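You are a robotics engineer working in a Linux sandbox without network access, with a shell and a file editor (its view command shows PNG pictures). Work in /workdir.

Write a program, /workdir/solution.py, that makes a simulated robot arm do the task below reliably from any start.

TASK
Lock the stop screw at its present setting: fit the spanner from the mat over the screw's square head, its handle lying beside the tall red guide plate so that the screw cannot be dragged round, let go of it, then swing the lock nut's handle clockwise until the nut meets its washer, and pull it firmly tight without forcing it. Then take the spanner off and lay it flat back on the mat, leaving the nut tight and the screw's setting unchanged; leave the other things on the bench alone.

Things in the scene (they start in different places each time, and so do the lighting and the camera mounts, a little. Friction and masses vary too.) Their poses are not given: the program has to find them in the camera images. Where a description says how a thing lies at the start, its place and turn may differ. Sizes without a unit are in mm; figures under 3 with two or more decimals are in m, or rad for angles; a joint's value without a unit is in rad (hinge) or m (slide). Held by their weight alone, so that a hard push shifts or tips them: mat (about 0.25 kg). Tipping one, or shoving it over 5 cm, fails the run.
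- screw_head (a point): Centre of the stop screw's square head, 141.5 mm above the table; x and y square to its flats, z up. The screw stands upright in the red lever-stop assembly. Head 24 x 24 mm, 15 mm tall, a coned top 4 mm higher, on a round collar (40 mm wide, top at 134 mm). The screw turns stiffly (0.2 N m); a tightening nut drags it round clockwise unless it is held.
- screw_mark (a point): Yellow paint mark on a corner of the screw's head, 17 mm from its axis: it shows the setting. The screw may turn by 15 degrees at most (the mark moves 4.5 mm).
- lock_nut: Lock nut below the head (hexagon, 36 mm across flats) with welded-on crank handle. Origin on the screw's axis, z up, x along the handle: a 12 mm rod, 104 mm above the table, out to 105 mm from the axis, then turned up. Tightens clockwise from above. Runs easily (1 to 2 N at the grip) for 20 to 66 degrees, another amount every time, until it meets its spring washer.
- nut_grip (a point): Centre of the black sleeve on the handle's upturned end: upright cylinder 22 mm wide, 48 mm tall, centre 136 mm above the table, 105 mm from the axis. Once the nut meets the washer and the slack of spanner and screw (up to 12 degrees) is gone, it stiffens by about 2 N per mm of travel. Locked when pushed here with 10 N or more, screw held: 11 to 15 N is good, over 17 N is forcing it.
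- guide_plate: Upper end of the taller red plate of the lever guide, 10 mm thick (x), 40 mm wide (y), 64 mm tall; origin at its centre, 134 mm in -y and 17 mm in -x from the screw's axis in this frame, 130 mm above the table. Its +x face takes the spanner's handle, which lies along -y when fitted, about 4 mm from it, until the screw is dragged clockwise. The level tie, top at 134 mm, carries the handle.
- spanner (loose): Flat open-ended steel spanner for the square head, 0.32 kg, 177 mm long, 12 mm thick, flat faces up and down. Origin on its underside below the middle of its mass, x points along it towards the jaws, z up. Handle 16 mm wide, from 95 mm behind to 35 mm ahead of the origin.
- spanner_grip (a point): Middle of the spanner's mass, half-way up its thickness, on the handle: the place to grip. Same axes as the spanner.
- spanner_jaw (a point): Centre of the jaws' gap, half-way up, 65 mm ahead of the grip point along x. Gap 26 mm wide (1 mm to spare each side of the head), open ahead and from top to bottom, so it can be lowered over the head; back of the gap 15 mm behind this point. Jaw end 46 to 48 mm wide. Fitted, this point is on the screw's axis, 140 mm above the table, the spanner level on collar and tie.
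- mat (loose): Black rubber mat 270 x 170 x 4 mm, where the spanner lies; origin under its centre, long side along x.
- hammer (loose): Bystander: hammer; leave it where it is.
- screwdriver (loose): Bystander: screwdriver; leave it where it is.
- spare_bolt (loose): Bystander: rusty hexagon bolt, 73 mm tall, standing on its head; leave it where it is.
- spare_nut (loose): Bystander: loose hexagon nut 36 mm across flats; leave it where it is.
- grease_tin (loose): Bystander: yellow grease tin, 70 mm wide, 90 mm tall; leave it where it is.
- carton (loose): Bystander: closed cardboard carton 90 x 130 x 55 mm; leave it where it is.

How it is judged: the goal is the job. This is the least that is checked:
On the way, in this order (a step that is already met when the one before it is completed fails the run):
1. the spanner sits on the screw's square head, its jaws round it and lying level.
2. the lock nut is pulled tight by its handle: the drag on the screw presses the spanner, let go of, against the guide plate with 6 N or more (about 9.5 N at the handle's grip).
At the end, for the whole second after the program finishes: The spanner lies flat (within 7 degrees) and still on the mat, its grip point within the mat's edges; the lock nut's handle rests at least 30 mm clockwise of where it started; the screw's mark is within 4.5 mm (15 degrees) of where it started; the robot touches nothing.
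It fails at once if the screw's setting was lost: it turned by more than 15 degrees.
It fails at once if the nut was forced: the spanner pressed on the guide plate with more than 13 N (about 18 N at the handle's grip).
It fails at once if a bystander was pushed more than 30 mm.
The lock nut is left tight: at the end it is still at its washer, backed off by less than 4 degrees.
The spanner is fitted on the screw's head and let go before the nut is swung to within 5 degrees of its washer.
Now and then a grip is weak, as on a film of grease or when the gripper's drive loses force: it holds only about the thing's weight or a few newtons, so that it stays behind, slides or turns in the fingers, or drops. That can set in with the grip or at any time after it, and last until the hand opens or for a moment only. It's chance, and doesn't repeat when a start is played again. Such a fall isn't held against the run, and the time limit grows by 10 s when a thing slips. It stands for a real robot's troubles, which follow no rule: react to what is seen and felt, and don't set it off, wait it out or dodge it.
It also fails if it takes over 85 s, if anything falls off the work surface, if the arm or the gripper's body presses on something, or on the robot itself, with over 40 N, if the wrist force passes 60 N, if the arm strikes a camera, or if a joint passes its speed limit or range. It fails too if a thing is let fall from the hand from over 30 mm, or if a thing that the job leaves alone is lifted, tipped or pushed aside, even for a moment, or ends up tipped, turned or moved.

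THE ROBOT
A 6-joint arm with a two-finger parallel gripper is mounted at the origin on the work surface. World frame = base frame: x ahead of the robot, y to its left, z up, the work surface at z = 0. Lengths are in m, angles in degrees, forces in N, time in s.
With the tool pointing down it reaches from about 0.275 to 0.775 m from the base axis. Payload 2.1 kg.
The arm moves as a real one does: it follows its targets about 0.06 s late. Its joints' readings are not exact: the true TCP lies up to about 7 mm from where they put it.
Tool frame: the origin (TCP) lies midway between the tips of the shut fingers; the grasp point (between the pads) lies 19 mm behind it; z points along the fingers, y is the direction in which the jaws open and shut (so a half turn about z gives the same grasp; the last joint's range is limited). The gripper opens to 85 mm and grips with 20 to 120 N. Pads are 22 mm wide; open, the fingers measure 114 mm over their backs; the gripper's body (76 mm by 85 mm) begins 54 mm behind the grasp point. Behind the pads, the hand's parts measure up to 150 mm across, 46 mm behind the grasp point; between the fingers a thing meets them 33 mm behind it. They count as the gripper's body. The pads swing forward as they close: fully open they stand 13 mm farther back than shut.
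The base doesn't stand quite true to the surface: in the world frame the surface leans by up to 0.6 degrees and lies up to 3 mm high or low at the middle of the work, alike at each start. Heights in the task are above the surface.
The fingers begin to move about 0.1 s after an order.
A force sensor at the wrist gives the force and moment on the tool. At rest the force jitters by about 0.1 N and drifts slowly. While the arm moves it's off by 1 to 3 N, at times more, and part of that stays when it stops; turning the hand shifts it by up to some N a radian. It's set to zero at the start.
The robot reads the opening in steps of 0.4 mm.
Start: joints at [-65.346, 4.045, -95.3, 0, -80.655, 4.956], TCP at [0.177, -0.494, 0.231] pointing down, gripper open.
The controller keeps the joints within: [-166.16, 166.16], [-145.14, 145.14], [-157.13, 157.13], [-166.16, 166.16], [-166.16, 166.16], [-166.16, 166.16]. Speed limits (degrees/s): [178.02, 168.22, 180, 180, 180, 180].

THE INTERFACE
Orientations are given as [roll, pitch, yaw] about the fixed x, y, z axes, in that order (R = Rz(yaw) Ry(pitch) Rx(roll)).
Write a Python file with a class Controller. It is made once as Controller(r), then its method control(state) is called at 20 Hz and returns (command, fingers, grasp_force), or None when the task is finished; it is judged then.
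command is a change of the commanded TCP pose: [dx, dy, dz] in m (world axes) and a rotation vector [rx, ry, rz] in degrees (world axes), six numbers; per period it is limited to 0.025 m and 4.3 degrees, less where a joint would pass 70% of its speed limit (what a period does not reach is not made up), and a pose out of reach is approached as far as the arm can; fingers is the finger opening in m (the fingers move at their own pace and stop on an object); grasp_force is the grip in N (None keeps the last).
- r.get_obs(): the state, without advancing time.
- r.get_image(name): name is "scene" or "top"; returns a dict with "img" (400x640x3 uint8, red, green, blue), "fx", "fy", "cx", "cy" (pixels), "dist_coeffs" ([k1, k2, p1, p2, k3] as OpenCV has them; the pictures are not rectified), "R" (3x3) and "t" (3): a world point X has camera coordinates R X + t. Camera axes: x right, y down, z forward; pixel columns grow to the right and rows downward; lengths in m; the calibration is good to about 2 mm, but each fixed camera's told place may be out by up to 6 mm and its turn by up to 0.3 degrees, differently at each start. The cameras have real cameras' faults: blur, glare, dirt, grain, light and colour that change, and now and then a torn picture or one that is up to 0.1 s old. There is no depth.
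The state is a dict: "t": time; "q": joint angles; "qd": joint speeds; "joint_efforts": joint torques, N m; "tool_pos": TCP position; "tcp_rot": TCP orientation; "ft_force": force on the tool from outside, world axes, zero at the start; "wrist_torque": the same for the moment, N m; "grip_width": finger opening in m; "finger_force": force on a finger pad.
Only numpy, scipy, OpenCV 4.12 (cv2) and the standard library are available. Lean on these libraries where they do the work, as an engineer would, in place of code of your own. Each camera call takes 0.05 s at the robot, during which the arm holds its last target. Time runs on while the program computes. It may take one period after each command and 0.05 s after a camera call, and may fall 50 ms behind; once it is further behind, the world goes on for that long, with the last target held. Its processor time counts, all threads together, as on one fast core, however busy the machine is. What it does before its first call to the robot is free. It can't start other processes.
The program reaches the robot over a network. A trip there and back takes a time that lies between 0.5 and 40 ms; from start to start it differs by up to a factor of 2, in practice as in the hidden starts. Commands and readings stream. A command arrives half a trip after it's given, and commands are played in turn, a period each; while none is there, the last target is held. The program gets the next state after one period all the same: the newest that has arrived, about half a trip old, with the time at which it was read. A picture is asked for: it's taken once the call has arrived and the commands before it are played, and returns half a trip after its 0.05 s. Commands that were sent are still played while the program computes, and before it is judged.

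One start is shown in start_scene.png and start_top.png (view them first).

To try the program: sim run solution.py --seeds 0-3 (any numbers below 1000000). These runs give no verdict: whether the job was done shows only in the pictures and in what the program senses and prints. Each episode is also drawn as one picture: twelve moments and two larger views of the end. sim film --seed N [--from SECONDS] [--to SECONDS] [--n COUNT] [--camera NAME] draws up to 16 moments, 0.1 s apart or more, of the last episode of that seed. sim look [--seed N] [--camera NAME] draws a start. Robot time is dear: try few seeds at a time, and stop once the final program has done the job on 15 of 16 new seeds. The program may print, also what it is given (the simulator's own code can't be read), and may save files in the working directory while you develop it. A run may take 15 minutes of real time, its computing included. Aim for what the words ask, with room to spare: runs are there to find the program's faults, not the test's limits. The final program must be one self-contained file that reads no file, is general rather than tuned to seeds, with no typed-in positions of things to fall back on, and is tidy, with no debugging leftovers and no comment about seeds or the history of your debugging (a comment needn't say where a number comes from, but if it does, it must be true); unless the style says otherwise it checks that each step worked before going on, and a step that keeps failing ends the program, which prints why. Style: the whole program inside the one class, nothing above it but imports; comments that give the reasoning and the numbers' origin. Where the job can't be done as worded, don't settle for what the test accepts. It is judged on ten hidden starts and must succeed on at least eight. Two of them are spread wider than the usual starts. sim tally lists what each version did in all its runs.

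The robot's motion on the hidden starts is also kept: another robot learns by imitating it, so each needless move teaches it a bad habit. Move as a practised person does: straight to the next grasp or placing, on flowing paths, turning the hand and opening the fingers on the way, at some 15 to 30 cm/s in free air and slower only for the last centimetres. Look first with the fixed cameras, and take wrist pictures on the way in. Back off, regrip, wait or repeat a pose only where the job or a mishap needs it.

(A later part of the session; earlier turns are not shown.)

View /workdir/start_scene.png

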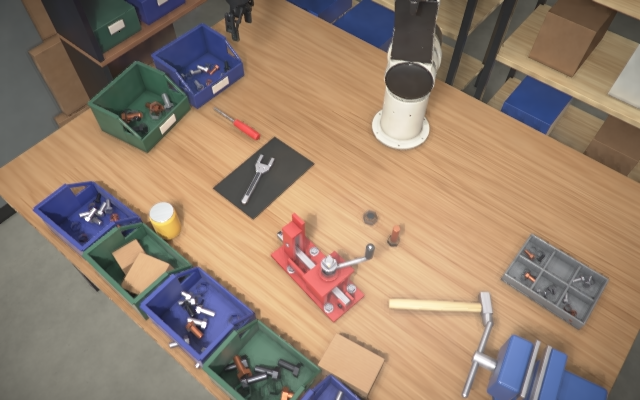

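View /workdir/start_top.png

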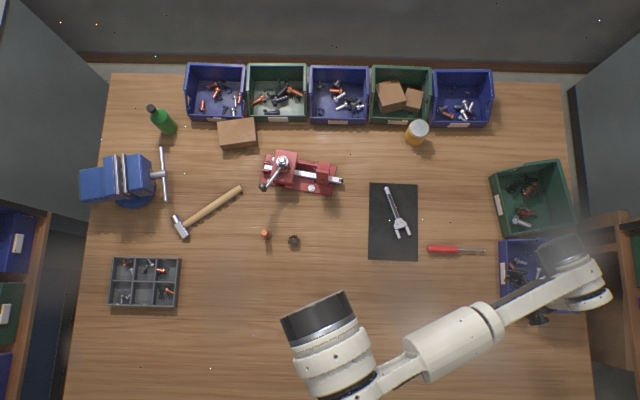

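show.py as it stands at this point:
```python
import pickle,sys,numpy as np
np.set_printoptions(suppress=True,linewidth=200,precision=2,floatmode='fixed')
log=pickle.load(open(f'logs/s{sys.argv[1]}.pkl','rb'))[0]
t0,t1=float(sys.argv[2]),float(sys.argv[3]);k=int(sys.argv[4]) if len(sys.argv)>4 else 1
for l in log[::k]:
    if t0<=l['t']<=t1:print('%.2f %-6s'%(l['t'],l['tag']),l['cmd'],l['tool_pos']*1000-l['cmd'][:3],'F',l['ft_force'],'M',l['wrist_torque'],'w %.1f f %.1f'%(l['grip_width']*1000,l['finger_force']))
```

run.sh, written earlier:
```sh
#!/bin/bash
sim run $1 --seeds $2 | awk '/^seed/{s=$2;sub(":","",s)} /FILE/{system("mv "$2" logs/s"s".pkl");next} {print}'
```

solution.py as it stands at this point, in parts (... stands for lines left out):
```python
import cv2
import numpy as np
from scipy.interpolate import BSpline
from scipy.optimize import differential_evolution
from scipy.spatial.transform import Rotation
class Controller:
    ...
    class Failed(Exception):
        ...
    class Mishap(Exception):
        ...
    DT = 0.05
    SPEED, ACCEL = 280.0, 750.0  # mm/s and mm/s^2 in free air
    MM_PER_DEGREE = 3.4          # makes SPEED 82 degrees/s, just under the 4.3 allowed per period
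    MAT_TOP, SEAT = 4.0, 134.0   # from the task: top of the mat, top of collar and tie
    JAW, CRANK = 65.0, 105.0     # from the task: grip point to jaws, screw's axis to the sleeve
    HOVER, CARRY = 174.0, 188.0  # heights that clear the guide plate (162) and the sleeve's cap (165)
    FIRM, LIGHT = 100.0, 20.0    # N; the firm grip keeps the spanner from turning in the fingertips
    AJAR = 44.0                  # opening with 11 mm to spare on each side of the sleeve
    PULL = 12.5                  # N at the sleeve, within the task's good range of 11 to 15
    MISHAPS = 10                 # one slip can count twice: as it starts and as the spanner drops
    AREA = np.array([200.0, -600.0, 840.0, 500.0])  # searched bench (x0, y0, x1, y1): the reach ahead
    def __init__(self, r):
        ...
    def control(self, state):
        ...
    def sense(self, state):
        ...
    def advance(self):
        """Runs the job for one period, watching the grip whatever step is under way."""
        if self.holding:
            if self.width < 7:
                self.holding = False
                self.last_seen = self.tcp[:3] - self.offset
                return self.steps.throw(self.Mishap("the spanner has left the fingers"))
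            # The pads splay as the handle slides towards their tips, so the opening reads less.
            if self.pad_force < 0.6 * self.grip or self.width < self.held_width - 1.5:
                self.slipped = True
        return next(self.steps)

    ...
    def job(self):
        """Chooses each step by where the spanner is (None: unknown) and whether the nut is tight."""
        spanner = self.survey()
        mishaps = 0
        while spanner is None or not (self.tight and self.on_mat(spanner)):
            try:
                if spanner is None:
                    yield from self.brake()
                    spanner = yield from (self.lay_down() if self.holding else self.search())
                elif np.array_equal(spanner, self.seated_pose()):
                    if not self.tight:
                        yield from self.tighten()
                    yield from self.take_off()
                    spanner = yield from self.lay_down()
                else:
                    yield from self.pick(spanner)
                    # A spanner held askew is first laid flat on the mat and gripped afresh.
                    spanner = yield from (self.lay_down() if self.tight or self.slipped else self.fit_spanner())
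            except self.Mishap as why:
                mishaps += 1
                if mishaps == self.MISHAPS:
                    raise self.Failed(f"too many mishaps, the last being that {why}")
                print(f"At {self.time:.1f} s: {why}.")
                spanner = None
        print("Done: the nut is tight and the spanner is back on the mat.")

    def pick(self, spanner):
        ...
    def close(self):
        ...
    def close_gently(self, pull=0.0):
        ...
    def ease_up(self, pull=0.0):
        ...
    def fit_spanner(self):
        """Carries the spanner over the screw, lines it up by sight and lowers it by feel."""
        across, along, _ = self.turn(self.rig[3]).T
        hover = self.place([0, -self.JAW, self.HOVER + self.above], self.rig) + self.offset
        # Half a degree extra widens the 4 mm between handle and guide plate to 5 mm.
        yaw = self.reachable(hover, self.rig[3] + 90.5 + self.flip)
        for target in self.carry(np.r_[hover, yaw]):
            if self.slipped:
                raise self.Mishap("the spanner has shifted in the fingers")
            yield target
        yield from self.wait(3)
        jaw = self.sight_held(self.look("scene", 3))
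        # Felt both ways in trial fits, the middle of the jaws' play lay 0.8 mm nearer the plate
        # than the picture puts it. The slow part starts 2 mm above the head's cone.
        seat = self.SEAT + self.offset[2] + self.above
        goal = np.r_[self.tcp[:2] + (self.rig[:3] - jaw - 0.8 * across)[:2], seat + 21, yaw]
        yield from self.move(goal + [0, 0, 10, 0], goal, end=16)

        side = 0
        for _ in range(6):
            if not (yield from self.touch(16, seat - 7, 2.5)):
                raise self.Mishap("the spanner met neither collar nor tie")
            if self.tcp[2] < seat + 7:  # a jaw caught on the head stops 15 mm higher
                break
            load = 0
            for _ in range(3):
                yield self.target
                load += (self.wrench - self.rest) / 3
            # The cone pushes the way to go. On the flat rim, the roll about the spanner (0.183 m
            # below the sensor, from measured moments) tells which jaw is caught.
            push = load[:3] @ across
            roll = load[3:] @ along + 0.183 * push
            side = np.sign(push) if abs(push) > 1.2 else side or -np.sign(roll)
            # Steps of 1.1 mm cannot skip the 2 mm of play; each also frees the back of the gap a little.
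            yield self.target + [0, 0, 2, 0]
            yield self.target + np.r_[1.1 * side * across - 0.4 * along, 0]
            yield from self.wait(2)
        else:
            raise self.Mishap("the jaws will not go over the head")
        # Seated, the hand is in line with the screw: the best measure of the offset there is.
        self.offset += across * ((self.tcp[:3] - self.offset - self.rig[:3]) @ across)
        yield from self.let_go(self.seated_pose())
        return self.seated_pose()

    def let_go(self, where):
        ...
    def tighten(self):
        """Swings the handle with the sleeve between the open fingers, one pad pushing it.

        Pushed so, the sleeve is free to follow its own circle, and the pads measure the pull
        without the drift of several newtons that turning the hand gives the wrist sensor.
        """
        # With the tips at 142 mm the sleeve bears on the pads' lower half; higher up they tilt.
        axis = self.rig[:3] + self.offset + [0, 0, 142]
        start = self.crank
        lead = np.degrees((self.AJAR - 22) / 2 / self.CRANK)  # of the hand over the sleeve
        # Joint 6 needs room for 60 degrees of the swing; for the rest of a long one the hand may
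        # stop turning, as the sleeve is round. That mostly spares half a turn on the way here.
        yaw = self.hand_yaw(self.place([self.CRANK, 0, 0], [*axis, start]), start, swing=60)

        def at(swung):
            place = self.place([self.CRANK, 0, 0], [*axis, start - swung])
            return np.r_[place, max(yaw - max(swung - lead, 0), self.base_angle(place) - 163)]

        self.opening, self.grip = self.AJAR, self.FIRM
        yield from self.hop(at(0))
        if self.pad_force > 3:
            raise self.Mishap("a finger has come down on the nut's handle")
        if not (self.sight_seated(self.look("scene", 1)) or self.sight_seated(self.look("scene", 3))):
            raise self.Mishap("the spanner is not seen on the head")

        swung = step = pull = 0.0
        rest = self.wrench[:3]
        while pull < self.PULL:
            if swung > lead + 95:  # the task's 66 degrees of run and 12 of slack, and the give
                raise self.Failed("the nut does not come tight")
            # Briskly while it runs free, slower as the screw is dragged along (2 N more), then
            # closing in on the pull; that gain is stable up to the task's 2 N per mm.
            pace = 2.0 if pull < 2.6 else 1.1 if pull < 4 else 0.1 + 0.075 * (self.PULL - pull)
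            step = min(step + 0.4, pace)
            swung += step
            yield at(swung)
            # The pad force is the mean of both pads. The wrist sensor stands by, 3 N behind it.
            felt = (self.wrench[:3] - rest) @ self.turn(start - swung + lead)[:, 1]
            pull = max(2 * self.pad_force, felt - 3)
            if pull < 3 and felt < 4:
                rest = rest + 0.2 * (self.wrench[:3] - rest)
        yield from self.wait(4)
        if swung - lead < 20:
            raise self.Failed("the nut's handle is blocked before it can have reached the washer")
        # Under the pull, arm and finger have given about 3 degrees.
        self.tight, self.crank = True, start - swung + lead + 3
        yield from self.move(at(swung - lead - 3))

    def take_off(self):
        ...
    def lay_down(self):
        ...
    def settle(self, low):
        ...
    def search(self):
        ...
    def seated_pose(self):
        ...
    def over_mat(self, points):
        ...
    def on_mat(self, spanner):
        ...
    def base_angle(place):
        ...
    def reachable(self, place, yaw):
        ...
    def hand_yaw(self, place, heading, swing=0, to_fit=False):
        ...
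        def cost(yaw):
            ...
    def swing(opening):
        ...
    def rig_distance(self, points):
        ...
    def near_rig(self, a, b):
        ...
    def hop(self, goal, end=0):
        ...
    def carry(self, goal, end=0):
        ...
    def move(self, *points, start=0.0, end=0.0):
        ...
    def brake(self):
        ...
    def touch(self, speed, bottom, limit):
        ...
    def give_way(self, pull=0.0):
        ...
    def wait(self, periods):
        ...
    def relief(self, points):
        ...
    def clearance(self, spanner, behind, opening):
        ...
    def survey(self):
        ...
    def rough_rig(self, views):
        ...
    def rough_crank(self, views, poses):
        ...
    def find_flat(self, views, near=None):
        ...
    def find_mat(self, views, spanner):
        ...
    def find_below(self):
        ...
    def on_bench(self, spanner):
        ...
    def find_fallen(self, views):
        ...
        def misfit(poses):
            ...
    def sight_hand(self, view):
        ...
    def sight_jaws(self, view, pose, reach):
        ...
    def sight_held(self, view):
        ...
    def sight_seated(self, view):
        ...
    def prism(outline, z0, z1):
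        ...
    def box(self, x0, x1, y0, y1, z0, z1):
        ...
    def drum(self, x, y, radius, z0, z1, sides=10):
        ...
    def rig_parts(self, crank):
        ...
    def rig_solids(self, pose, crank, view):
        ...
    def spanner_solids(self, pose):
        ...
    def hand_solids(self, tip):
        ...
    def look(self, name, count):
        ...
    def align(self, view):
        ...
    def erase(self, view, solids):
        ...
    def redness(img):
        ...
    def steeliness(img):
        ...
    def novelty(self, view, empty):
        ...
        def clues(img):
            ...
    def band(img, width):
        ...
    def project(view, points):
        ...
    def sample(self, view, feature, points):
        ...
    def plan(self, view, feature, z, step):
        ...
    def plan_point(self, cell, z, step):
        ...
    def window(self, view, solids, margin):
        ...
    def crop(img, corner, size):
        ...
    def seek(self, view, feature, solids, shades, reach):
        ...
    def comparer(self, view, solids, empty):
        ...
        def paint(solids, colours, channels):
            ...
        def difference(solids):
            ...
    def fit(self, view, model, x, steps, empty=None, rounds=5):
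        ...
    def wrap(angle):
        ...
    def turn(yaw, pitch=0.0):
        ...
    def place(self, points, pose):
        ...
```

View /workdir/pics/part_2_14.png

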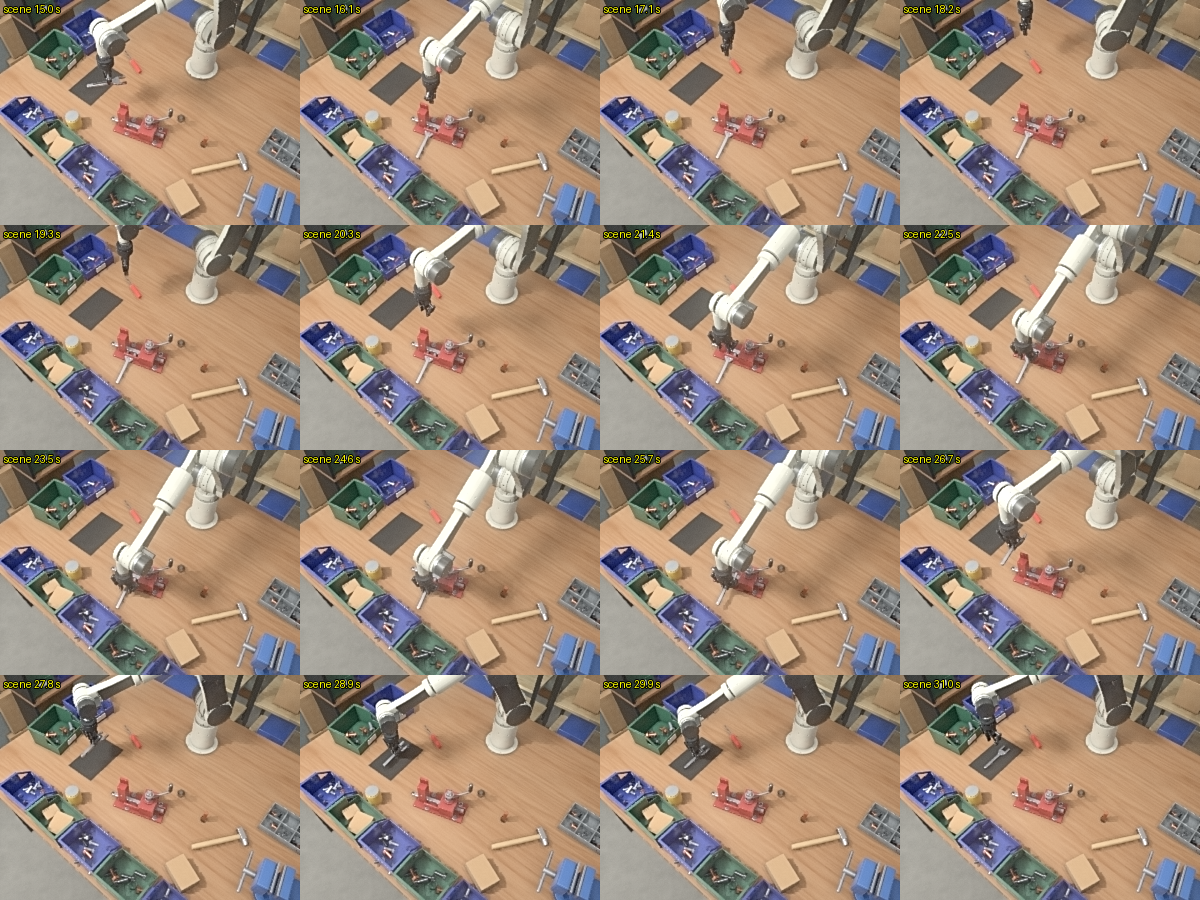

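```bash
cd /workdir && ./run.sh dev.py 4; ./run.sh dev.py 1; sim tally | tail -2
```

```text
seed 4: ran (41.93 s, 1.48 s of it while the program computed)
  peaks (forces smoothed over 0.04 s; joint_speed as a share of its limit): {'wrist_N': 21.59, 'joint_speed': 0.24}
  printed:
    0.00 rig [471.53 143.28   0.    -2.17] 133.97 shift [-1.59 -3.33] spanner [ 541.16 -179.01    4.     -1.41] mat [ 541.16 -209.01    4.     -3.  ]
    FAULT [('down', 162, 4)]
    3.88 hand [ 0.92 -0.37  0.  ]
    4.92 touch True -0.01
    5.33 grip 12.8 behind 0
    7.98 hand [ 4.9  -1.39  0.61]
    7.98 jaws 0.75 [4.98 1.48]
    8.28 INJECT down 162 4
    8.43 touch True 155.54
    At 8.7 s: the spanner has left the fingers.
    11.23 fallen [473.43  74.49 139.2   89.86  -2.86]
    14.04 touch False 184.23
    14.24 hand [9.2  0.16 0.61]
    15.64 touch False 134.56
    16.39 grip 14.36 behind 0
    21.74 flat 0.8 [ 548.37 -199.67    4.     -1.43]
    22.82 hand [-1.85 -2.67  0.61]
    23.87 touch True -0.35
    24.27 grip 12.8 behind 0
    26.93 hand [ 4.24 -2.    0.89]
    26.93 jaws 0.76 [6.9  1.11]
    27.82 touch True 149.58
    29.23 touch True 135.07
    30.82 jaws 0.76 [-1.75 -0.23]
    35.67 grip 12.42 behind 0
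    39.27 touch True 7.24
    40.27 flat 0.78 [ 541.15 -205.18    4.     -3.26]
    Done: the nut is tight and the spanner is back on the mat.
    40.27 peak pull 12.8
seed 4 drawn, picture: /workdir/pics/film_40_4.png
1 run
seed 1: ran (33.71 s, 1.47 s of it while the program computed)
  peaks (forces smoothed over 0.04 s; joint_speed as a share of its limit): {'wrist_N': 20.78, 'joint_speed': 0.41}
  printed:
    0.00 rig [496.49 191.76   0.    13.09] 154.06 shift [-12.53   4.14] spanner [ 503.73 -229.59    4.    170.44] mat [ 527.73 -223.59    4.      0.  ]
    FAULT [('out', 50, 4)]
    3.62 hand [-10.01  -9.99   0.  ]
    4.72 touch True -0.16
    5.12 grip 12.8 behind 0
    7.78 hand [-5.88 -4.59  0.47]
    7.78 jaws 0.81 [ 4.7  -1.14]
    9.53 touch True 135.46
    11.12 jaws 0.78 [-0.43 -0.4 ]
    15.93 grip 12.8 behind 0
    17.23 INJECT out 50 4
    At 17.6 s: the spanner has left the fingers.
    17.88 flat 0.49 [470.91  15.76   4.   139.66]
    19.93 fallen [476.52  18.64  10.9  139.08   4.7 ]
    24.05 touch False 61.8
    24.25 hand [-6.87 -6.6   0.47]
    25.65 touch False 12.14
    26.50 grip 13.19 behind 72
    32.10 flat 0.88 [ 532.75 -219.15    4.   -180.16]
    Done: the nut is tight and the spanner is back on the mat.
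    32.10 peak pull 12.67
seed 1 drawn, picture: /workdir/pics/film_41_1.png
1 run
version 7, dev.py: 8 runs, on seeds 1,4,10-15; peak wrist force 23 N, highest fall 87 mm, largest shift of a thing to be left alone 0 mm
The program as it stands hasn't run.
```

```bash
cd /workdir && cat off.py; cat > t2.py <<'E'
import pickle,numpy as np,cv2
np.set_printoptions(suppress=True,precision=2,linewidth=200)
ns={};exec(open('solution.py').read(),ns);C=ns['Controller']
class R:
    def __init__(s,p):s.p=list(p)
    def get_image(s,n):
        x=s.p.pop(0);assert x[1]==n,(x[1],n);return x[2]
tiles=[]
for sd in (0,2,3,5,6,7,8,9,10,11,12,13,14,15,4,1):
    L=pickle.load(open(f'logs/s{sd}.pkl','rb'));pics=L[1]
    c=C(R(pics));c.survey()
    last=None
    for i,p in enumerate(pics):
        if p[1]=='scene' and (p[0].startswith('tighten') or (p[0].startswith('search') and sd in(4,11,15))) and p[3]['t']!=last:
            last=p[3]['t']
            c.r=R([p]);v=c.look('scene',1);pose=c.seated_pose()
            sc,sh=c.sight_jaws(v,pose,6)
            d=v['eye']-c.rig[:3]-[0,0,146];az=np.degrees(np.arctan2(d[1],d[0]));el=np.degrees(np.arctan2(d[2],np.hypot(*d[:2])))
            print(sd,p[0],'%.1f'%last,'score %.2f'%sc,'rig',(sh@c.turn(c.rig[3]))[:2],'cam',(sh@c.turn(az))[:2],'az %.0f el %.0f crank %.0f yaw %.0f'%(az,el,c.crank,c.rig[3]))
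            px=np.int32(c.project(v,c.rig[:3]+[0,0,146]));t=np.uint8(c.crop(v['img'],px-[45,50],(90,80)))
            t=cv2.resize(t,None,fx=3,fy=3,interpolation=cv2.INTER_CUBIC);cv2.putText(t,'%d %.1f'%(sd,last),(3,15),0,.5,(255,255,0));tiles.append(t)
while len(tiles)%6:tiles.append(tiles[0]*0)
cv2.imwrite('a.png',np.vstack([np.hstack(tiles[i:i+6]) for i in range(0,len(tiles),6)])[...,::-1])
E
python3 t2.py
```

```text
import pickle,time,numpy as np,cv2,sys
from solution import Controller
np.set_printoptions(suppress=True,precision=2,linewidth=200)
class Fake:
    def __init__(s,d):s.d={k:list(v) for k,v in d.items() if k!='st'}
    def get_image(s,n):return s.d[n].pop(0)
def mk(d):
    c=Controller(Fake(d));c.note=lambda *a:print(*[round(float(x),2) if isinstance(x,(float,np.floating)) else x for x in a],end=' | ');return c
if __name__=='__main__':
  for s in range(16):
    c=mk(pickle.load(open(f'data/s{s}.pkl','rb')));t=time.process_time();c.survey();print(s,round(time.process_time()-t,2))
  for s in range(3):
    log,pics,info=pickle.load(open(f'logs/s{s}.pkl','rb'))
    c=mk({'top':pics[0][2],'scene':pics[1][2]+[pics[2][2][0],pics[4][2][0]]});c.survey();print()
    c.offset[2]=0
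    for k in(2,4):
        v=c.look('scene',1);c.sense(pics[k][3]);t=time.process_time();sc,p=c.locate_hand(v,c.tcp[:3]-c.offset);print(sc,c.tcp[:3]-p,time.process_time()-t)
        if s==0:c.above=1.5;c.flip=0;c.sight_held(v);print(c.offset)
Traceback (most recent call last):
  File "/workdir/t2.py", line 23, in <module>
    cv2.imwrite('a.png',np.vstack([np.hstack(tiles[i:i+6]) for i in range(0,len(tiles),6)])[...,::-1])
                        ~~~~~~~~~^^^^^^^^^^^^^^^^^^^^^^^^^^^^^^^^^^^^^^^^^^^^^^^^^^^^^^^^^^
ValueError: need at least one array to concatenate
```

```bash
cd /workdir && python3 - <<'E'
s=open('t2.py').read()
s=s.replace("    for i,p in enumerate(pics):\n","    tags={l['t']:l['tag'] for l in L[0]}\n    for i,p in enumerate(pics):\n        p=(tags.get(p[3]['t'],''),*p[1:])\n")
s=s.replace("(p[0].startswith('tighten') or (p[0].startswith('search') and sd in(4,11,15)))","(p[0]=='tighten' or (sd,round(p[3]['t'])) in((4,11),(11,17),(15,38)))")
open('t2.py','w').write(s)
E
python3 t2.py
```

```text
0 tighten 14.9 score 0.79 rig [ 0.67 -1.05] cam [ 0.31 -1.2 ] az 32 el 64 crank 124 yaw 13
2 tighten 14.4 score 0.76 rig [ 0.78 -0.12] cam [ 0.21 -0.75] az 44 el 57 crank 121 yaw -22
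3 tighten 15.2 score 0.70 rig [-0.26 -2.1 ] cam [-1.56 -1.43] az 41 el 61 crank 137 yaw 0
5 tighten 14.8 score 0.76 rig [ 0.44 -1.12] cam [-0.37 -1.14] az 26 el 59 crank 114 yaw -14
6 tighten 45.4 score 0.76 rig [-0.47 -0.69] cam [-0.84  0.02] az 41 el 65 crank 126 yaw -16
7 tighten 51.7 score 0.75 rig [ 0.97 -1.77] cam [ 0.07 -2.02] az 34 el 63 crank 168 yaw 8
8 tighten 9.1 score 0.59 rig [-3.02  2.13] cam [-2.76  2.46] az 31 el 62 crank 152 yaw 25
9 tighten 12.1 score 0.81 rig [-1.29 -1.36] cam [-1.65 -0.88] az 36 el 64 crank 146 yaw 17
10 tighten 12.8 score 0.74 rig [ 0.15 -0.2 ] cam [-0.14 -0.21] az 41 el 60 crank 105 yaw -29
11 tighten 11.2 score 0.76 rig [-0.2  -0.28] cam [-0.34 -0.07] az 47 el 62 crank 152 yaw 4
11 take_off.hop.move 17.0 score 0.67 rig [-0.88  0.07] cam [-0.6   0.65] az 47 el 62 crank 152 yaw 4
12 tighten 11.2 score 0.81 rig [-0.61 -0.75] cam [-0.57 -0.78] az 37 el 59 crank 153 yaw 40
13 tighten 13.4 score 0.79 rig [ 0.06 -1.26] cam [-0.67 -1.07] az 27 el 62 crank 136 yaw -8
14 tighten 39.5 score 0.75 rig [-0.77 -2.68] cam [-1.7  -2.21] az 39 el 58 crank 150 yaw 18
15 tighten 31.8 score 0.73 rig [-0.15 -2.19] cam [-0.88 -2.01] az 26 el 62 crank 132 yaw 6
15 take_off.hop.move 37.8 score 0.73 rig [-0.39 -3.75] cam [-1.63 -3.4 ] az 26 el 62 crank 132 yaw 6
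4 pick.hop.move 11.2 score 0.65 rig [ 2.94 -4.63] cam [-0.15 -5.48] az 32 el 58 crank 134 yaw -2
4 tighten 30.8 score 0.76 rig [ 0.23 -1.75] cam [-0.78 -1.58] az 32 el 58 crank 134 yaw -2
1 tighten 11.1 score 0.78 rig [ 0.4  -0.43] cam [ 0.29 -0.51] az 27 el 60 crank 154 yaw 13
```

View /workdir/a.png

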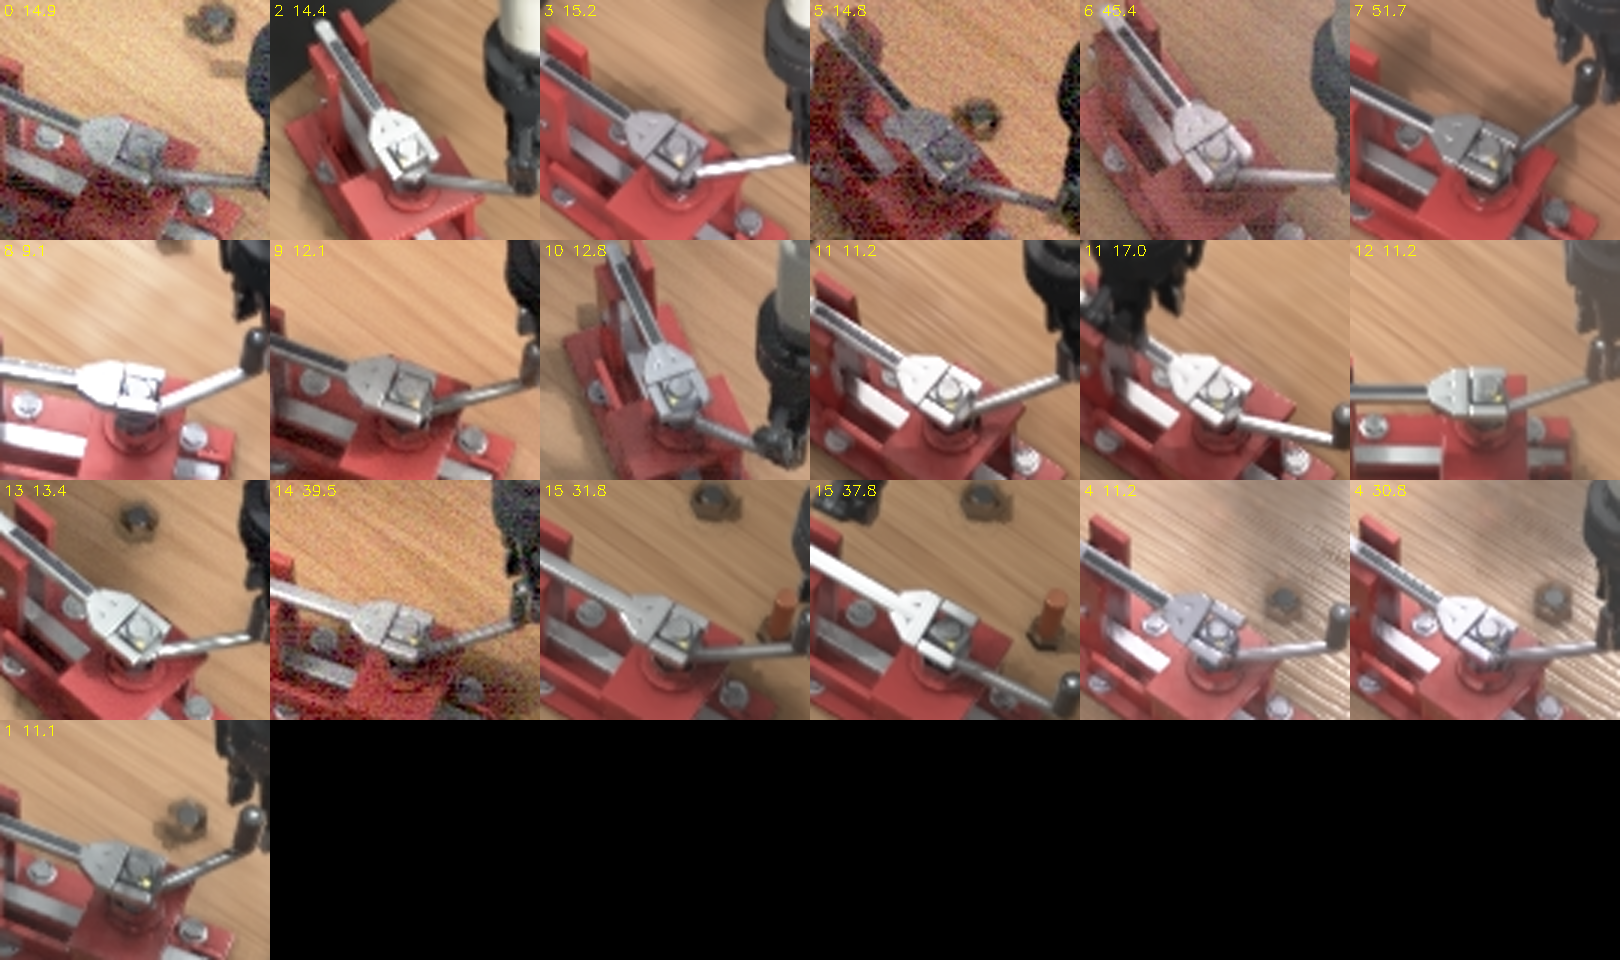

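```bash
cd /workdir && python3 - <<'E'
s=open('solution.py').read()
def rep(old,new):
    global s
    assert s.count(old)==1,old
    s=s.replace(old,new)
rep('''                    if not self.tight:
                        yield from self.tighten()
''','''                    # One that got there by slipping may hang by a jaw on the head's rim, which
                    # pictures hardly show; it is taken off and fitted afresh.
                    if not (self.tight or self.slipped):
                        yield from self.tighten()
''')
rep('''                self.holding = False
                self.last_seen = self.tcp[:3] - self.offset
''','''                self.holding, self.slipped = False, True
                self.last_seen = self.tcp[:3] - self.offset
''')
rep('''            if not (yield from self.touch(16, seat - 7, 2.5)):
                raise self.Mishap("the spanner met neither collar nor tie")
            if self.tcp[2] < seat + 7:  # a jaw caught on the head stops 15 mm higher
                break
''','''            if not ((yield from self.touch(16, seat - 7, 2.5)) or self.slipped):
                raise self.Mishap("the spanner met neither collar nor tie")
            if self.slipped or self.tcp[2] < seat + 7:  # a jaw caught on the head stops 15 mm higher
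                break
''')
rep('''        if not (self.sight_seated(self.look("scene", 1)) or self.sight_seated(self.look("scene", 3))):
            raise self.Mishap("the spanner is not seen on the head")
''','''        # The seat was felt; a picture confirms it, unless the hand now hides it from the camera.
        view = self.look("scene", 1)
        ahead, aside, _ = (view["eye"] - self.rig[:3]) @ self.turn(start)
        hidden = abs(aside) < 0.8 * ahead
        if not (hidden or self.sight_seated(view) or self.sight_seated(self.look("scene", 3))):
            self.slipped = True
            raise self.Mishap("the spanner is not seen on the head")
''')
open('solution.py','w').write(s)
E
cat > FAULT <<'E'
{(471,143):[('down',150,1)],(571,76):[],(541,231):[('down',143,2)]}
E
./run.sh dev.py 13; ./run.sh dev.py 10
```

```text
seed 13: ran (37.06 s, 1.08 s of it while the program computed)
  peaks (forces smoothed over 0.04 s; joint_speed as a share of its limit): {'wrist_N': 24.51, 'joint_speed': 0.39}
  printed:
    0.00 rig [540.78 231.34   0.    -8.26] 136.31 shift [2.92 0.85] spanner [ 516.39 -248.61    4.    168.78] mat [ 516.39 -242.61    4.      3.  ]
    FAULT [('down', 143, 2)]
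    3.67 hand [-0.34 -3.93  0.  ]
    4.72 touch True -0.02
    5.12 grip 12.8 behind 0
    8.07 hand [-0.75 -5.65  0.61]
    8.07 jaws 0.78 [5.1  1.22]
    9.43 INJECT down 143 2
    9.57 touch True 139.71
    10.72 grip 12.8 behind 0
    14.28 touch True 6.52
    15.28 flat 0.81 [ 517.37 -241.71    4.      2.76]
    16.35 hand [-1.94 -4.13  0.61]
    17.45 touch True -0.66
    17.85 grip 12.8 behind 0
    20.70 hand [-0.41 -5.2   0.57]
    20.70 jaws 0.8 [2.65 1.09]
    22.40 touch True 135.58
    24.05 jaws 0.79 [-1.07  0.02]
    29.31 grip 12.8 behind 0
    35.41 flat 0.78 [ 516.45 -240.94    4.      2.3 ]
    Done: the nut is tight and the spanner is back on the mat.
    35.41 peak pull 12.53
seed 13 drawn, picture: /workdir/pics/film_42_13.png
1 run
seed 10: ran (22.02 s, 0.9 s of it while the program computed)
  peaks (forces smoothed over 0.04 s; joint_speed as a share of its limit): {'wrist_N': 21.35, 'joint_speed': 0.45}
  printed:
    0.00 rig [570.78  75.86   0.   -28.52] 104.57 shift [-7.18 -8.08] spanner [ 504.46 -286.55    4.    169.29] mat [ 522.46 -310.55    4.      3.  ]
    FAULT []
    3.43 hand [-5.41 -7.86  0.  ]
    4.48 touch True -0.02
    4.88 grip 12.8 behind 0
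    7.74 hand [ -5.5  -10.2    0.61]
    7.74 jaws 0.71 [4.22 0.53]
    9.49 touch True 135.7
    11.04 jaws 0.74 [-0.2   0.11]
    15.94 grip 12.8 behind 0
    19.34 touch True 6.87
    20.34 flat 0.72 [ 523.63 -307.58    4.      1.84]
    Done: the nut is tight and the spanner is back on the mat.
    20.34 peak pull 12.88
seed 10 drawn, picture: /workdir/pics/film_43_10.png
1 run
```

```bash
cd /workdir && python3 show.py 13 29.2 35 2; python3 show.py 13 23.9 27.5 4; python3 show.py 10 10.8 14 4
```

```text
29.26 take_off.close_ge.close.close [529.90 161.79 136.07 -99.55] [-0.50  0.06  0.42] F [-4.22  3.84  3.88] M [0.46 1.01 0.12] w 15.5 f 20.3
29.36 take_off.ease_up [529.77 161.75 137.27 -99.47] [-0.35  0.10 -0.42] F [-3.45  2.81  1.26] M [0.25 0.85 0.07] w 12.8 f 97.9
29.46 take_off.ease_up [529.92 161.86 139.67 -99.39] [-0.68 -0.02 -2.26] F [ 0.19  6.88 -7.56] M [ 0.84  0.15 -0.04] w 12.8 f 97.9
29.56 take_off.ease_up [530.54 162.54 142.07 -99.43] [-1.41 -0.52 -2.76] F [  0.09   4.74 -12.97] M [ 0.16  0.22 -0.11] w 12.4 f 97.9
29.66 take_off.ease_up [530.49 162.67 145.47 -99.47] [-1.08 -0.42 -3.32] F [-3.45  2.28 -5.61] M [0.13 0.82 0.09] w 12.4 f 93.6
29.76 take_off.ease_up [530.20 162.70 149.87 -99.35] [-0.65 -0.17 -2.70] F [ -2.62   6.24 -10.19] M [0.52 0.70 0.02] w 11.6 f 97.9
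29.86 take_off.ease_up [530.36 163.19 152.27 -99.27] [-0.71 -0.29 -1.45] F [ -1.86   4.45 -13.46] M [-0.07  0.59 -0.01] w 11.6 f 97.9
29.96 take_off.ease_up [530.65 163.47 154.67 -99.27] [-0.98 -0.38 -2.00] F [ -2.08   4.26 -15.01] M [-0.17  0.68 -0.02] w 11.6 f 97.9
30.06 take_off.ease_up [530.81 163.69 157.07 -99.23] [-0.94 -0.55 -2.13] F [ -3.76   3.03 -15.69] M [-0.44  0.95  0.09] w 11.6 f 97.9
30.16 take_off.ease_up [530.77 163.71 159.47 -99.10] [-0.60 -0.57 -1.81] F [ -3.92   1.78 -14.20] M [-0.60  1.04  0.11] w 11.6 f 98.2
30.26 take_off.ease_up [530.70 163.51 161.87 -98.91] [ 0.35 -0.18 -0.72] F [ 1.41  1.72 -3.34] M [ 0.06 -0.04 -0.05] w 11.6 f 99.8
30.36 lay_down [530.74 163.47 168.15 -98.93] [ 1.39  0.18 -2.27] F [ 1.00  1.45 -3.91] M [-0.02 -0.02 -0.04] w 11.6 f 100.2
30.46 lay_down [530.73 162.94 181.90 -99.03] [ 0.36  0.26 -7.43] F [ 0.80  1.28 -4.90] M [-0.01  0.01 -0.04] w 11.6 f 100.2
30.56 lay_down [530.63 160.03 202.86 -99.59] [  0.20   2.01 -11.45] F [ 1.30  1.92 -4.49] M [ 0.02  0.01 -0.04] w 11.6 f 100.2
30.66 lay_down [ 530.16  146.23  223.15 -102.21] [ 0.84 10.22 -8.39] F [ 0.65  4.65 -1.60] M [ 0.19  0.02 -0.02] w 11.6 f 100.3
30.76 lay_down [ 529.37  122.73  223.57 -106.66] [ 3.06 15.45  4.79] F [ 2.12  1.45 -0.99] M [ 0.09 -0.07 -0.02] w 11.6 f 100.3
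30.86 lay_down [ 528.57   99.21  223.57 -111.13] [ 1.89 13.33  3.64] F [ 1.03  1.31 -4.21] M [-0.01  0.02 -0.02] w 11.6 f 100.3
30.96 lay_down [ 527.78   75.69  223.57 -115.59] [ 1.34 12.46  2.71] F [ 1.61  2.35 -3.49] M [-0.03  0.02 -0.03] w 11.6 f 100.3
31.06 lay_down [ 526.98   52.18  223.57 -120.05] [ 1.48 12.39  2.77] F [ 1.77  1.77 -3.03] M [-0.00  0.00 -0.01] w 11.6 f 100.3
31.16 lay_down [ 526.19   28.66  223.57 -124.51] [ 1.50 12.36  2.83] F [ 1.78  2.50 -2.88] M [-0.01 -0.01 -0.00] w 11.6 f 100.3
31.26 lay_down [ 525.39    5.14  223.57 -128.98] [ 1.49 12.30  2.82] F [ 2.28  2.78 -3.27] M [0.01 0.00 0.01] w 11.6 f 100.3
31.36 lay_down [ 524.59  -18.38  223.57 -133.44] [ 1.49 12.25  2.83] F [ 2.49  3.79 -2.71] M [-0.01  0.01  0.00] w 11.6 f 100.3
31.46 lay_down [ 523.80  -41.90  223.57 -137.90] [ 1.36 12.18  2.82] F [ 2.92  3.11 -3.32] M [-0.02 -0.01  0.00] w 11.6 f 100.3
31.56 lay_down [ 523.00  -65.42  223.55 -142.37] [ 0.96 12.14  2.81] F [ 3.10  2.84 -3.64] M [-0.01  0.01  0.01] w 11.6 f 100.3
31.66 lay_down [ 522.21  -88.91  222.42 -146.82] [ 0.98 12.09  3.82] F [ 3.20  2.40 -2.76] M [-0.01  0.03  0.01] w 11.6 f 100.3
31.76 lay_down [ 521.42 -112.26  219.16 -151.26] [ 1.12 11.94  5.22] F [ 3.94  2.87 -3.44] M [-0.01  0.01  0.03] w 11.6 f 100.3
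31.86 lay_down [ 520.64 -135.25  213.29 -155.62] [ 1.16 11.63  6.72] F [ 2.65  1.98 -3.62] M [-0.02  0.01  0.04] w 11.6 f 100.3
31.96 lay_down [ 519.89 -157.50  204.29 -159.84] [ 1.20 11.09  8.51] F [ 3.95  2.98 -3.78] M [-0.02  0.03  0.02] w 11.6 f 100.3
32.06 lay_down [ 519.18 -178.46  191.66 -163.82] [ 1.24 10.20 10.56] F [ 4.48  2.50 -3.28] M [-0.02  0.01  0.04] w 11.6 f 100.3
32.16 lay_down [ 518.54 -197.39  175.10 -167.41] [ 1.45  8.82 12.90] F [ 4.60  3.51 -3.51] M [-0.04  0.03  0.07] w 11.6 f 100.3
32.26 lay_down [ 518.00 -213.52  154.78 -170.47] [ 2.03  6.88 15.45] F [ 4.79  2.10 -2.27] M [-0.06  0.00  0.05] w 11.6 f 100.3
32.36 lay_down.settle.move [ 517.56 -226.36  131.36 -172.91] [ 1.97  4.94 16.88] F [ 5.72  2.57 -3.51] M [-0.05  0.00  0.09] w 11.6 f 100.3
32.46 lay_down.settle.move [ 517.26 -235.31  110.50 -174.60] [ 1.49  2.93 13.98] F [ 5.55  2.03 -4.62] M [-0.03 -0.00  0.06] w 11.6 f 100.2
32.56 lay_down.settle.move [ 517.03 -242.01   94.88 -175.88] [ 1.01  2.10 10.11] F [ 5.53  2.39 -3.09] M [-0.02  0.01  0.07] w 11.6 f 100.2
32.66 lay_down.settle.move [ 516.88 -246.48   84.47 -176.72] [0.89 1.12 6.77] F [ 5.29  2.13 -4.17] M [-0.04 -0.01  0.07] w 11.6 f 100.2
32.76 lay_down.settle [ 516.83 -247.94   81.07 -177.00] [ 0.37 -0.46  1.57] F [ 5.02  2.17 -4.25] M [-0.06 -0.02  0.08] w 11.6 f 100.2
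32.86 lay_down.settle [ 516.83 -247.94   75.07 -177.00] [ 0.71 -0.91  4.68] F [ 5.72  2.50 -2.67] M [-0.02  0.00  0.07] w 11.6 f 100.3
32.96 lay_down.settle [ 516.83 -247.94   69.07 -177.00] [ 0.94 -0.79  5.33] F [ 5.18  2.50 -2.69] M [0.00 0.02 0.09] w 11.6 f 100.3
33.06 lay_down.settle [ 516.83 -247.94   63.07 -177.00] [ 0.40 -0.45  4.26] F [ 5.02  2.58 -2.79] M [ 0.00 -0.00  0.06] w 11.6 f 100.2
33.16 lay_down.settle [ 516.83 -247.94   57.07 -177.00] [ 0.16 -0.28  3.61] F [ 5.28  2.93 -3.09] M [0.00 0.02 0.07] w 11.6 f 100.2
33.26 lay_down.settle [ 516.83 -247.94   51.07 -177.00] [ 0.10 -0.24  3.40] F [ 5.00  2.63 -2.97] M [0.01 0.01 0.09] w 11.6 f 100.2
33.36 lay_down.settle [ 516.83 -247.94   45.07 -177.00] [ 0.09 -0.22  3.37] F [ 5.48  2.24 -3.52] M [ 0.00 -0.00  0.07] w 11.6 f 100.2
33.46 lay_down.settle [ 516.83 -247.94   39.07 -177.00] [ 0.09 -0.21  3.34] F [ 5.04  2.36 -3.20] M [-0.01  0.00  0.06] w 11.6 f 100.2
33.56 lay_down.settle [ 516.83 -247.94   33.07 -177.00] [ 0.08 -0.20  3.31] F [ 5.45  2.59 -3.12] M [-0.01  0.00  0.05] w 11.6 f 100.2
33.66 lay_down.settle [ 516.83 -247.94   27.07 -177.00] [ 0.06 -0.19  3.29] F [ 5.61  2.50 -3.52] M [ 0.00 -0.01  0.08] w 11.6 f 100.2
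33.76 lay_down.settle [ 516.83 -247.94   21.82 -177.00] [ 0.00 -0.17  2.63] F [ 5.51  2.55 -3.38] M [ 0.00 -0.02  0.08] w 11.6 f 100.2
33.86 lay_down.settle [ 516.83 -247.94   18.50 -177.00] [-0.22 -0.09  1.30] F [ 5.23  2.54 -3.11] M [-0.01  0.01  0.07] w 11.6 f 100.2
33.96 lay_down.settle [ 516.83 -247.94   16.56 -177.00] [-0.14 -0.11  0.78] F [ 5.45  2.57 -3.14] M [-0.01 -0.02  0.08] w 11.6 f 100.2
34.06 lay_down.settle [ 516.83 -247.94   14.96 -177.00] [ 0.14 -0.22  1.14] F [ 5.28  2.63 -3.01] M [0.01 0.01 0.06] w 11.6 f 100.2
34.16 lay_down.settle [ 516.83 -247.94   13.36 -177.00] [ 0.24 -0.27  1.40] F [ 4.71  2.17 -1.69] M [-0.04  0.03  0.07] w 11.6 f 100.4
34.26 lay_down.settle [ 516.56 -247.98   11.76 -177.00] [ 0.44 -0.20  1.42] F [3.57 2.01 0.03] M [-0.06  0.09  0.06] w 11.6 f 100.6
34.36 lay_down.settle [ 515.80 -248.20   10.29 -177.00] [0.94 0.11 1.32] F [4.04 1.74 1.72] M [-0.09 -0.15  0.02] w 11.6 f 100.8
34.46 lay_down.let_go.wait [ 515.56 -248.30    9.64 -177.00] [1.13 0.13 1.44] F [ 3.31  5.91 16.02] M [ 0.72 -0.03  0.04] w 11.6 f 102.7
34.56 lay_down.move [ 515.56 -248.30    9.64 -177.00] [1.04 0.09 1.07] F [5.50 2.95 0.02] M [ 0.01 -0.05  0.08] w 17.8 f 0.0
34.66 lay_down.move [ 515.56 -248.30   15.27 -177.00] [-0.03  0.40 -4.48] F [ 5.31  2.75 -0.73] M [ 0.00 -0.02  0.07] w 32.6 f 0.0
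34.76 lay_down.move [ 515.56 -248.30   28.39 -177.00] [ -1.84   0.89 -10.40] F [ 4.90  2.80 -1.85] M [0.00 0.02 0.06] w 43.8 f 0.0
34.86 lay_down.move [ 515.56 -248.30   49.02 -177.00] [ -1.25   0.52 -13.33] F [ 5.55  2.82 -0.89] M [-0.01 -0.00  0.08] w 43.8 f 0.0
34.96 lay_down.move [ 515.56 -248.30   75.62 -177.00] [ -0.74   0.30 -15.08] F [4.95 2.14 0.12] M [-0.00  0.01  0.08] w 43.8 f 0.0
23.90 tighten.hop.move [465.35 298.45 146.75 -43.73] [0.28 0.11 5.84] F [-0.62 -1.50 -0.81] M [0.01 0.01 0.03] w 43.8 f 0.0
24.16 tighten [465.81 299.08 142.57 -43.69] [-0.34 -0.94  0.16] F [ 0.03 -1.71 -0.39] M [-0.02  0.01  0.02] w 43.8 f 0.0
24.36 tighten [473.30 306.09 142.57 -43.69] [-2.07 -3.10  1.37] F [ 0.34 -1.73 -0.00] M [-0.00  0.02  0.03] w 43.8 f 0.0
24.56 tighten [485.11 314.76 142.57 -51.69] [-2.92 -2.44  0.00] F [-0.65 -2.82  0.65] M [-0.25  0.10  0.02] w 43.8 f 0.7
24.76 tighten [498.01 321.71 142.57 -59.69] [-3.52 -1.56 -0.11] F [-0.74 -2.77  0.21] M [-0.29  0.11  0.04] w 43.8 f 0.6
24.96 tighten [511.74 326.80 142.57 -67.69] [-3.74 -1.05 -0.16] F [-0.49 -0.76  0.41] M [-0.25  0.15  0.02] w 43.8 f 0.6
25.16 tighten [526.06 329.92 142.57 -75.69] [-3.89 -0.53 -0.21] F [-1.18 -0.79  0.63] M [-0.25  0.19  0.02] w 43.8 f 0.6
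25.36 tighten [540.66 331.02 142.57 -83.69] [-3.95  0.04 -0.22] F [-0.84 -0.29 -0.08] M [-0.21  0.20  0.00] w 43.8 f 0.6
25.56 tighten [555.28 330.07 142.57 -91.69] [-3.93  0.62 -0.24] F [-1.31 -0.20 -0.13] M [-0.15  0.25 -0.00] w 43.8 f 0.6
25.76 tighten [569.63 327.10 142.57 -99.69] [-4.02  1.18 -0.31] F [-1.36  0.67  1.12] M [-0.12  0.48 -0.00] w 43.8 f 1.2
25.96 tighten [ 580.38  323.45  142.57 -105.89] [-2.26  1.01 -0.68] F [-4.25  3.52  2.39] M [ 0.27  1.06 -0.02] w 43.8 f 2.9
26.16 tighten [ 583.63  322.08  142.57 -107.81] [-2.26  0.88 -0.79] F [-7.90  2.90  1.48] M [0.13 1.74 0.04] w 43.8 f 4.5
26.36 tighten [ 585.66  321.16  142.57 -109.03] [-2.53  0.96 -0.83] F [-9.92  2.92  1.89] M [0.17 2.08 0.04] w 43.8 f 5.4
26.56 tighten [ 586.86  320.58  142.57 -109.76] [-2.66  1.00 -0.93] F [-10.77   3.32   1.94] M [0.22 2.34 0.06] w 43.8 f 6.0
26.76 tighten.wait [ 587.26  320.39  142.57 -110.00] [-2.51  0.93 -0.96] F [-11.16   3.48   2.01] M [0.25 2.37 0.04] w 43.8 f 6.1
26.96 tighten.move [ 584.78  321.37  142.57 -108.55] [-0.22  0.10 -0.98] F [-8.84  5.54  3.29] M [ 0.65  1.98 -0.02] w 43.8 f 5.5
27.16 tighten.move [ 574.29  325.50  142.57 -102.38] [ 2.54 -0.86 -0.79] F [0.65 2.06 0.19] M [ 0.01  0.01 -0.04] w 43.8 f 0.0
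27.36 take_off.hop.move [ 571.92  326.40  144.45 -101.00] [ 0.18  0.23 -1.73] F [ 0.80  1.53 -0.50] M [-0.00  0.02 -0.00] w 43.8 f 0.0
10.94 tighten.hop.move [539.28 167.00 145.40 -75.45] [-0.22 -0.17  4.11] F [ 0.31  0.26 -0.90] M [-0.01 -0.00 -0.01] w 43.8 f 0.0
11.19 tighten [541.42 167.58 142.61 -75.43] [-1.64 -0.83  0.48] F [-0.33 -0.04 -0.13] M [-0.02  0.01 -0.01] w 43.8 f 0.0
11.39 tighten [553.68 169.74 142.61 -77.43] [-3.57 -0.55  1.18] F [-1.54  0.40  0.53] M [-0.01  0.24 -0.00] w 43.8 f 0.5
11.59 tighten [568.32 170.39 142.61 -85.43] [-3.75 -0.14 -0.14] F [-0.85 -0.20  1.51] M [-0.07  0.26 -0.02] w 43.8 f 0.7
11.79 tighten [582.90 169.01 142.61 -93.43] [-3.70  0.33 -0.13] F [-0.97  0.65  0.58] M [-0.12  0.26 -0.01] w 43.8 f 0.6
11.99 tighten [ 597.15  165.61  142.61 -101.43] [-3.58  0.86 -0.15] F [-0.71  0.37  0.50] M [-0.11  0.28 -0.02] w 43.8 f 0.7
12.19 tighten [ 610.78  160.25  142.61 -109.43] [-3.44  1.41 -0.19] F [-2.02  1.45  0.84] M [ 0.06  0.67 -0.03] w 43.8 f 1.7
12.39 tighten [ 619.82  155.40  142.61 -115.03] [-2.44  1.12 -0.31] F [-1.96  1.27  0.57] M [-0.12  0.53 -0.03] w 43.8 f 1.2
12.59 tighten [ 624.82  152.20  142.61 -118.27] [-1.57  0.73 -0.84] F [-6.35  4.99  2.32] M [ 0.60  1.46 -0.06] w 43.8 f 4.1
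12.79 tighten [ 627.01  150.66  142.61 -119.73] [-2.04  0.91 -0.74] F [-8.35  4.94  1.73] M [ 0.56  1.90 -0.01] w 43.8 f 5.1
12.99 tighten [ 628.37  149.67  142.61 -120.65] [-2.16  0.98 -0.86] F [-9.86  5.56  1.99] M [0.69 2.16 0.01] w 43.8 f 5.9
13.19 tighten [ 629.21  149.04  142.61 -121.22] [-2.21  1.03 -0.89] F [-10.73   6.03   1.92] M [0.75 2.28 0.01] w 43.8 f 6.2
13.39 tighten.wait [ 629.36  148.93  142.61 -121.32] [-2.10  0.93 -0.96] F [-10.98   6.14   2.10] M [0.78 2.34 0.01] w 43.8 f 6.4
13.59 tighten.move [ 624.87  151.82  142.61 -118.41] [ 1.52 -1.06 -1.07] F [-5.20  6.46  3.67] M [ 1.00  1.36 -0.10] w 43.8 f 4.4
13.79 tighten.move [ 616.37  157.30  142.61 -112.88] [ 1.75 -1.30 -0.35] F [ 0.67  1.37 -0.19] M [-0.03  0.06 -0.06] w 43.8 f 0.0
13.99 take_off.hop.move [ 615.40  157.66  148.23 -112.33] [ 0.10 -0.19 -4.66] F [ 0.99  1.64 -0.81] M [-0.02  0.02 -0.07] w 43.8 f 0.0
```

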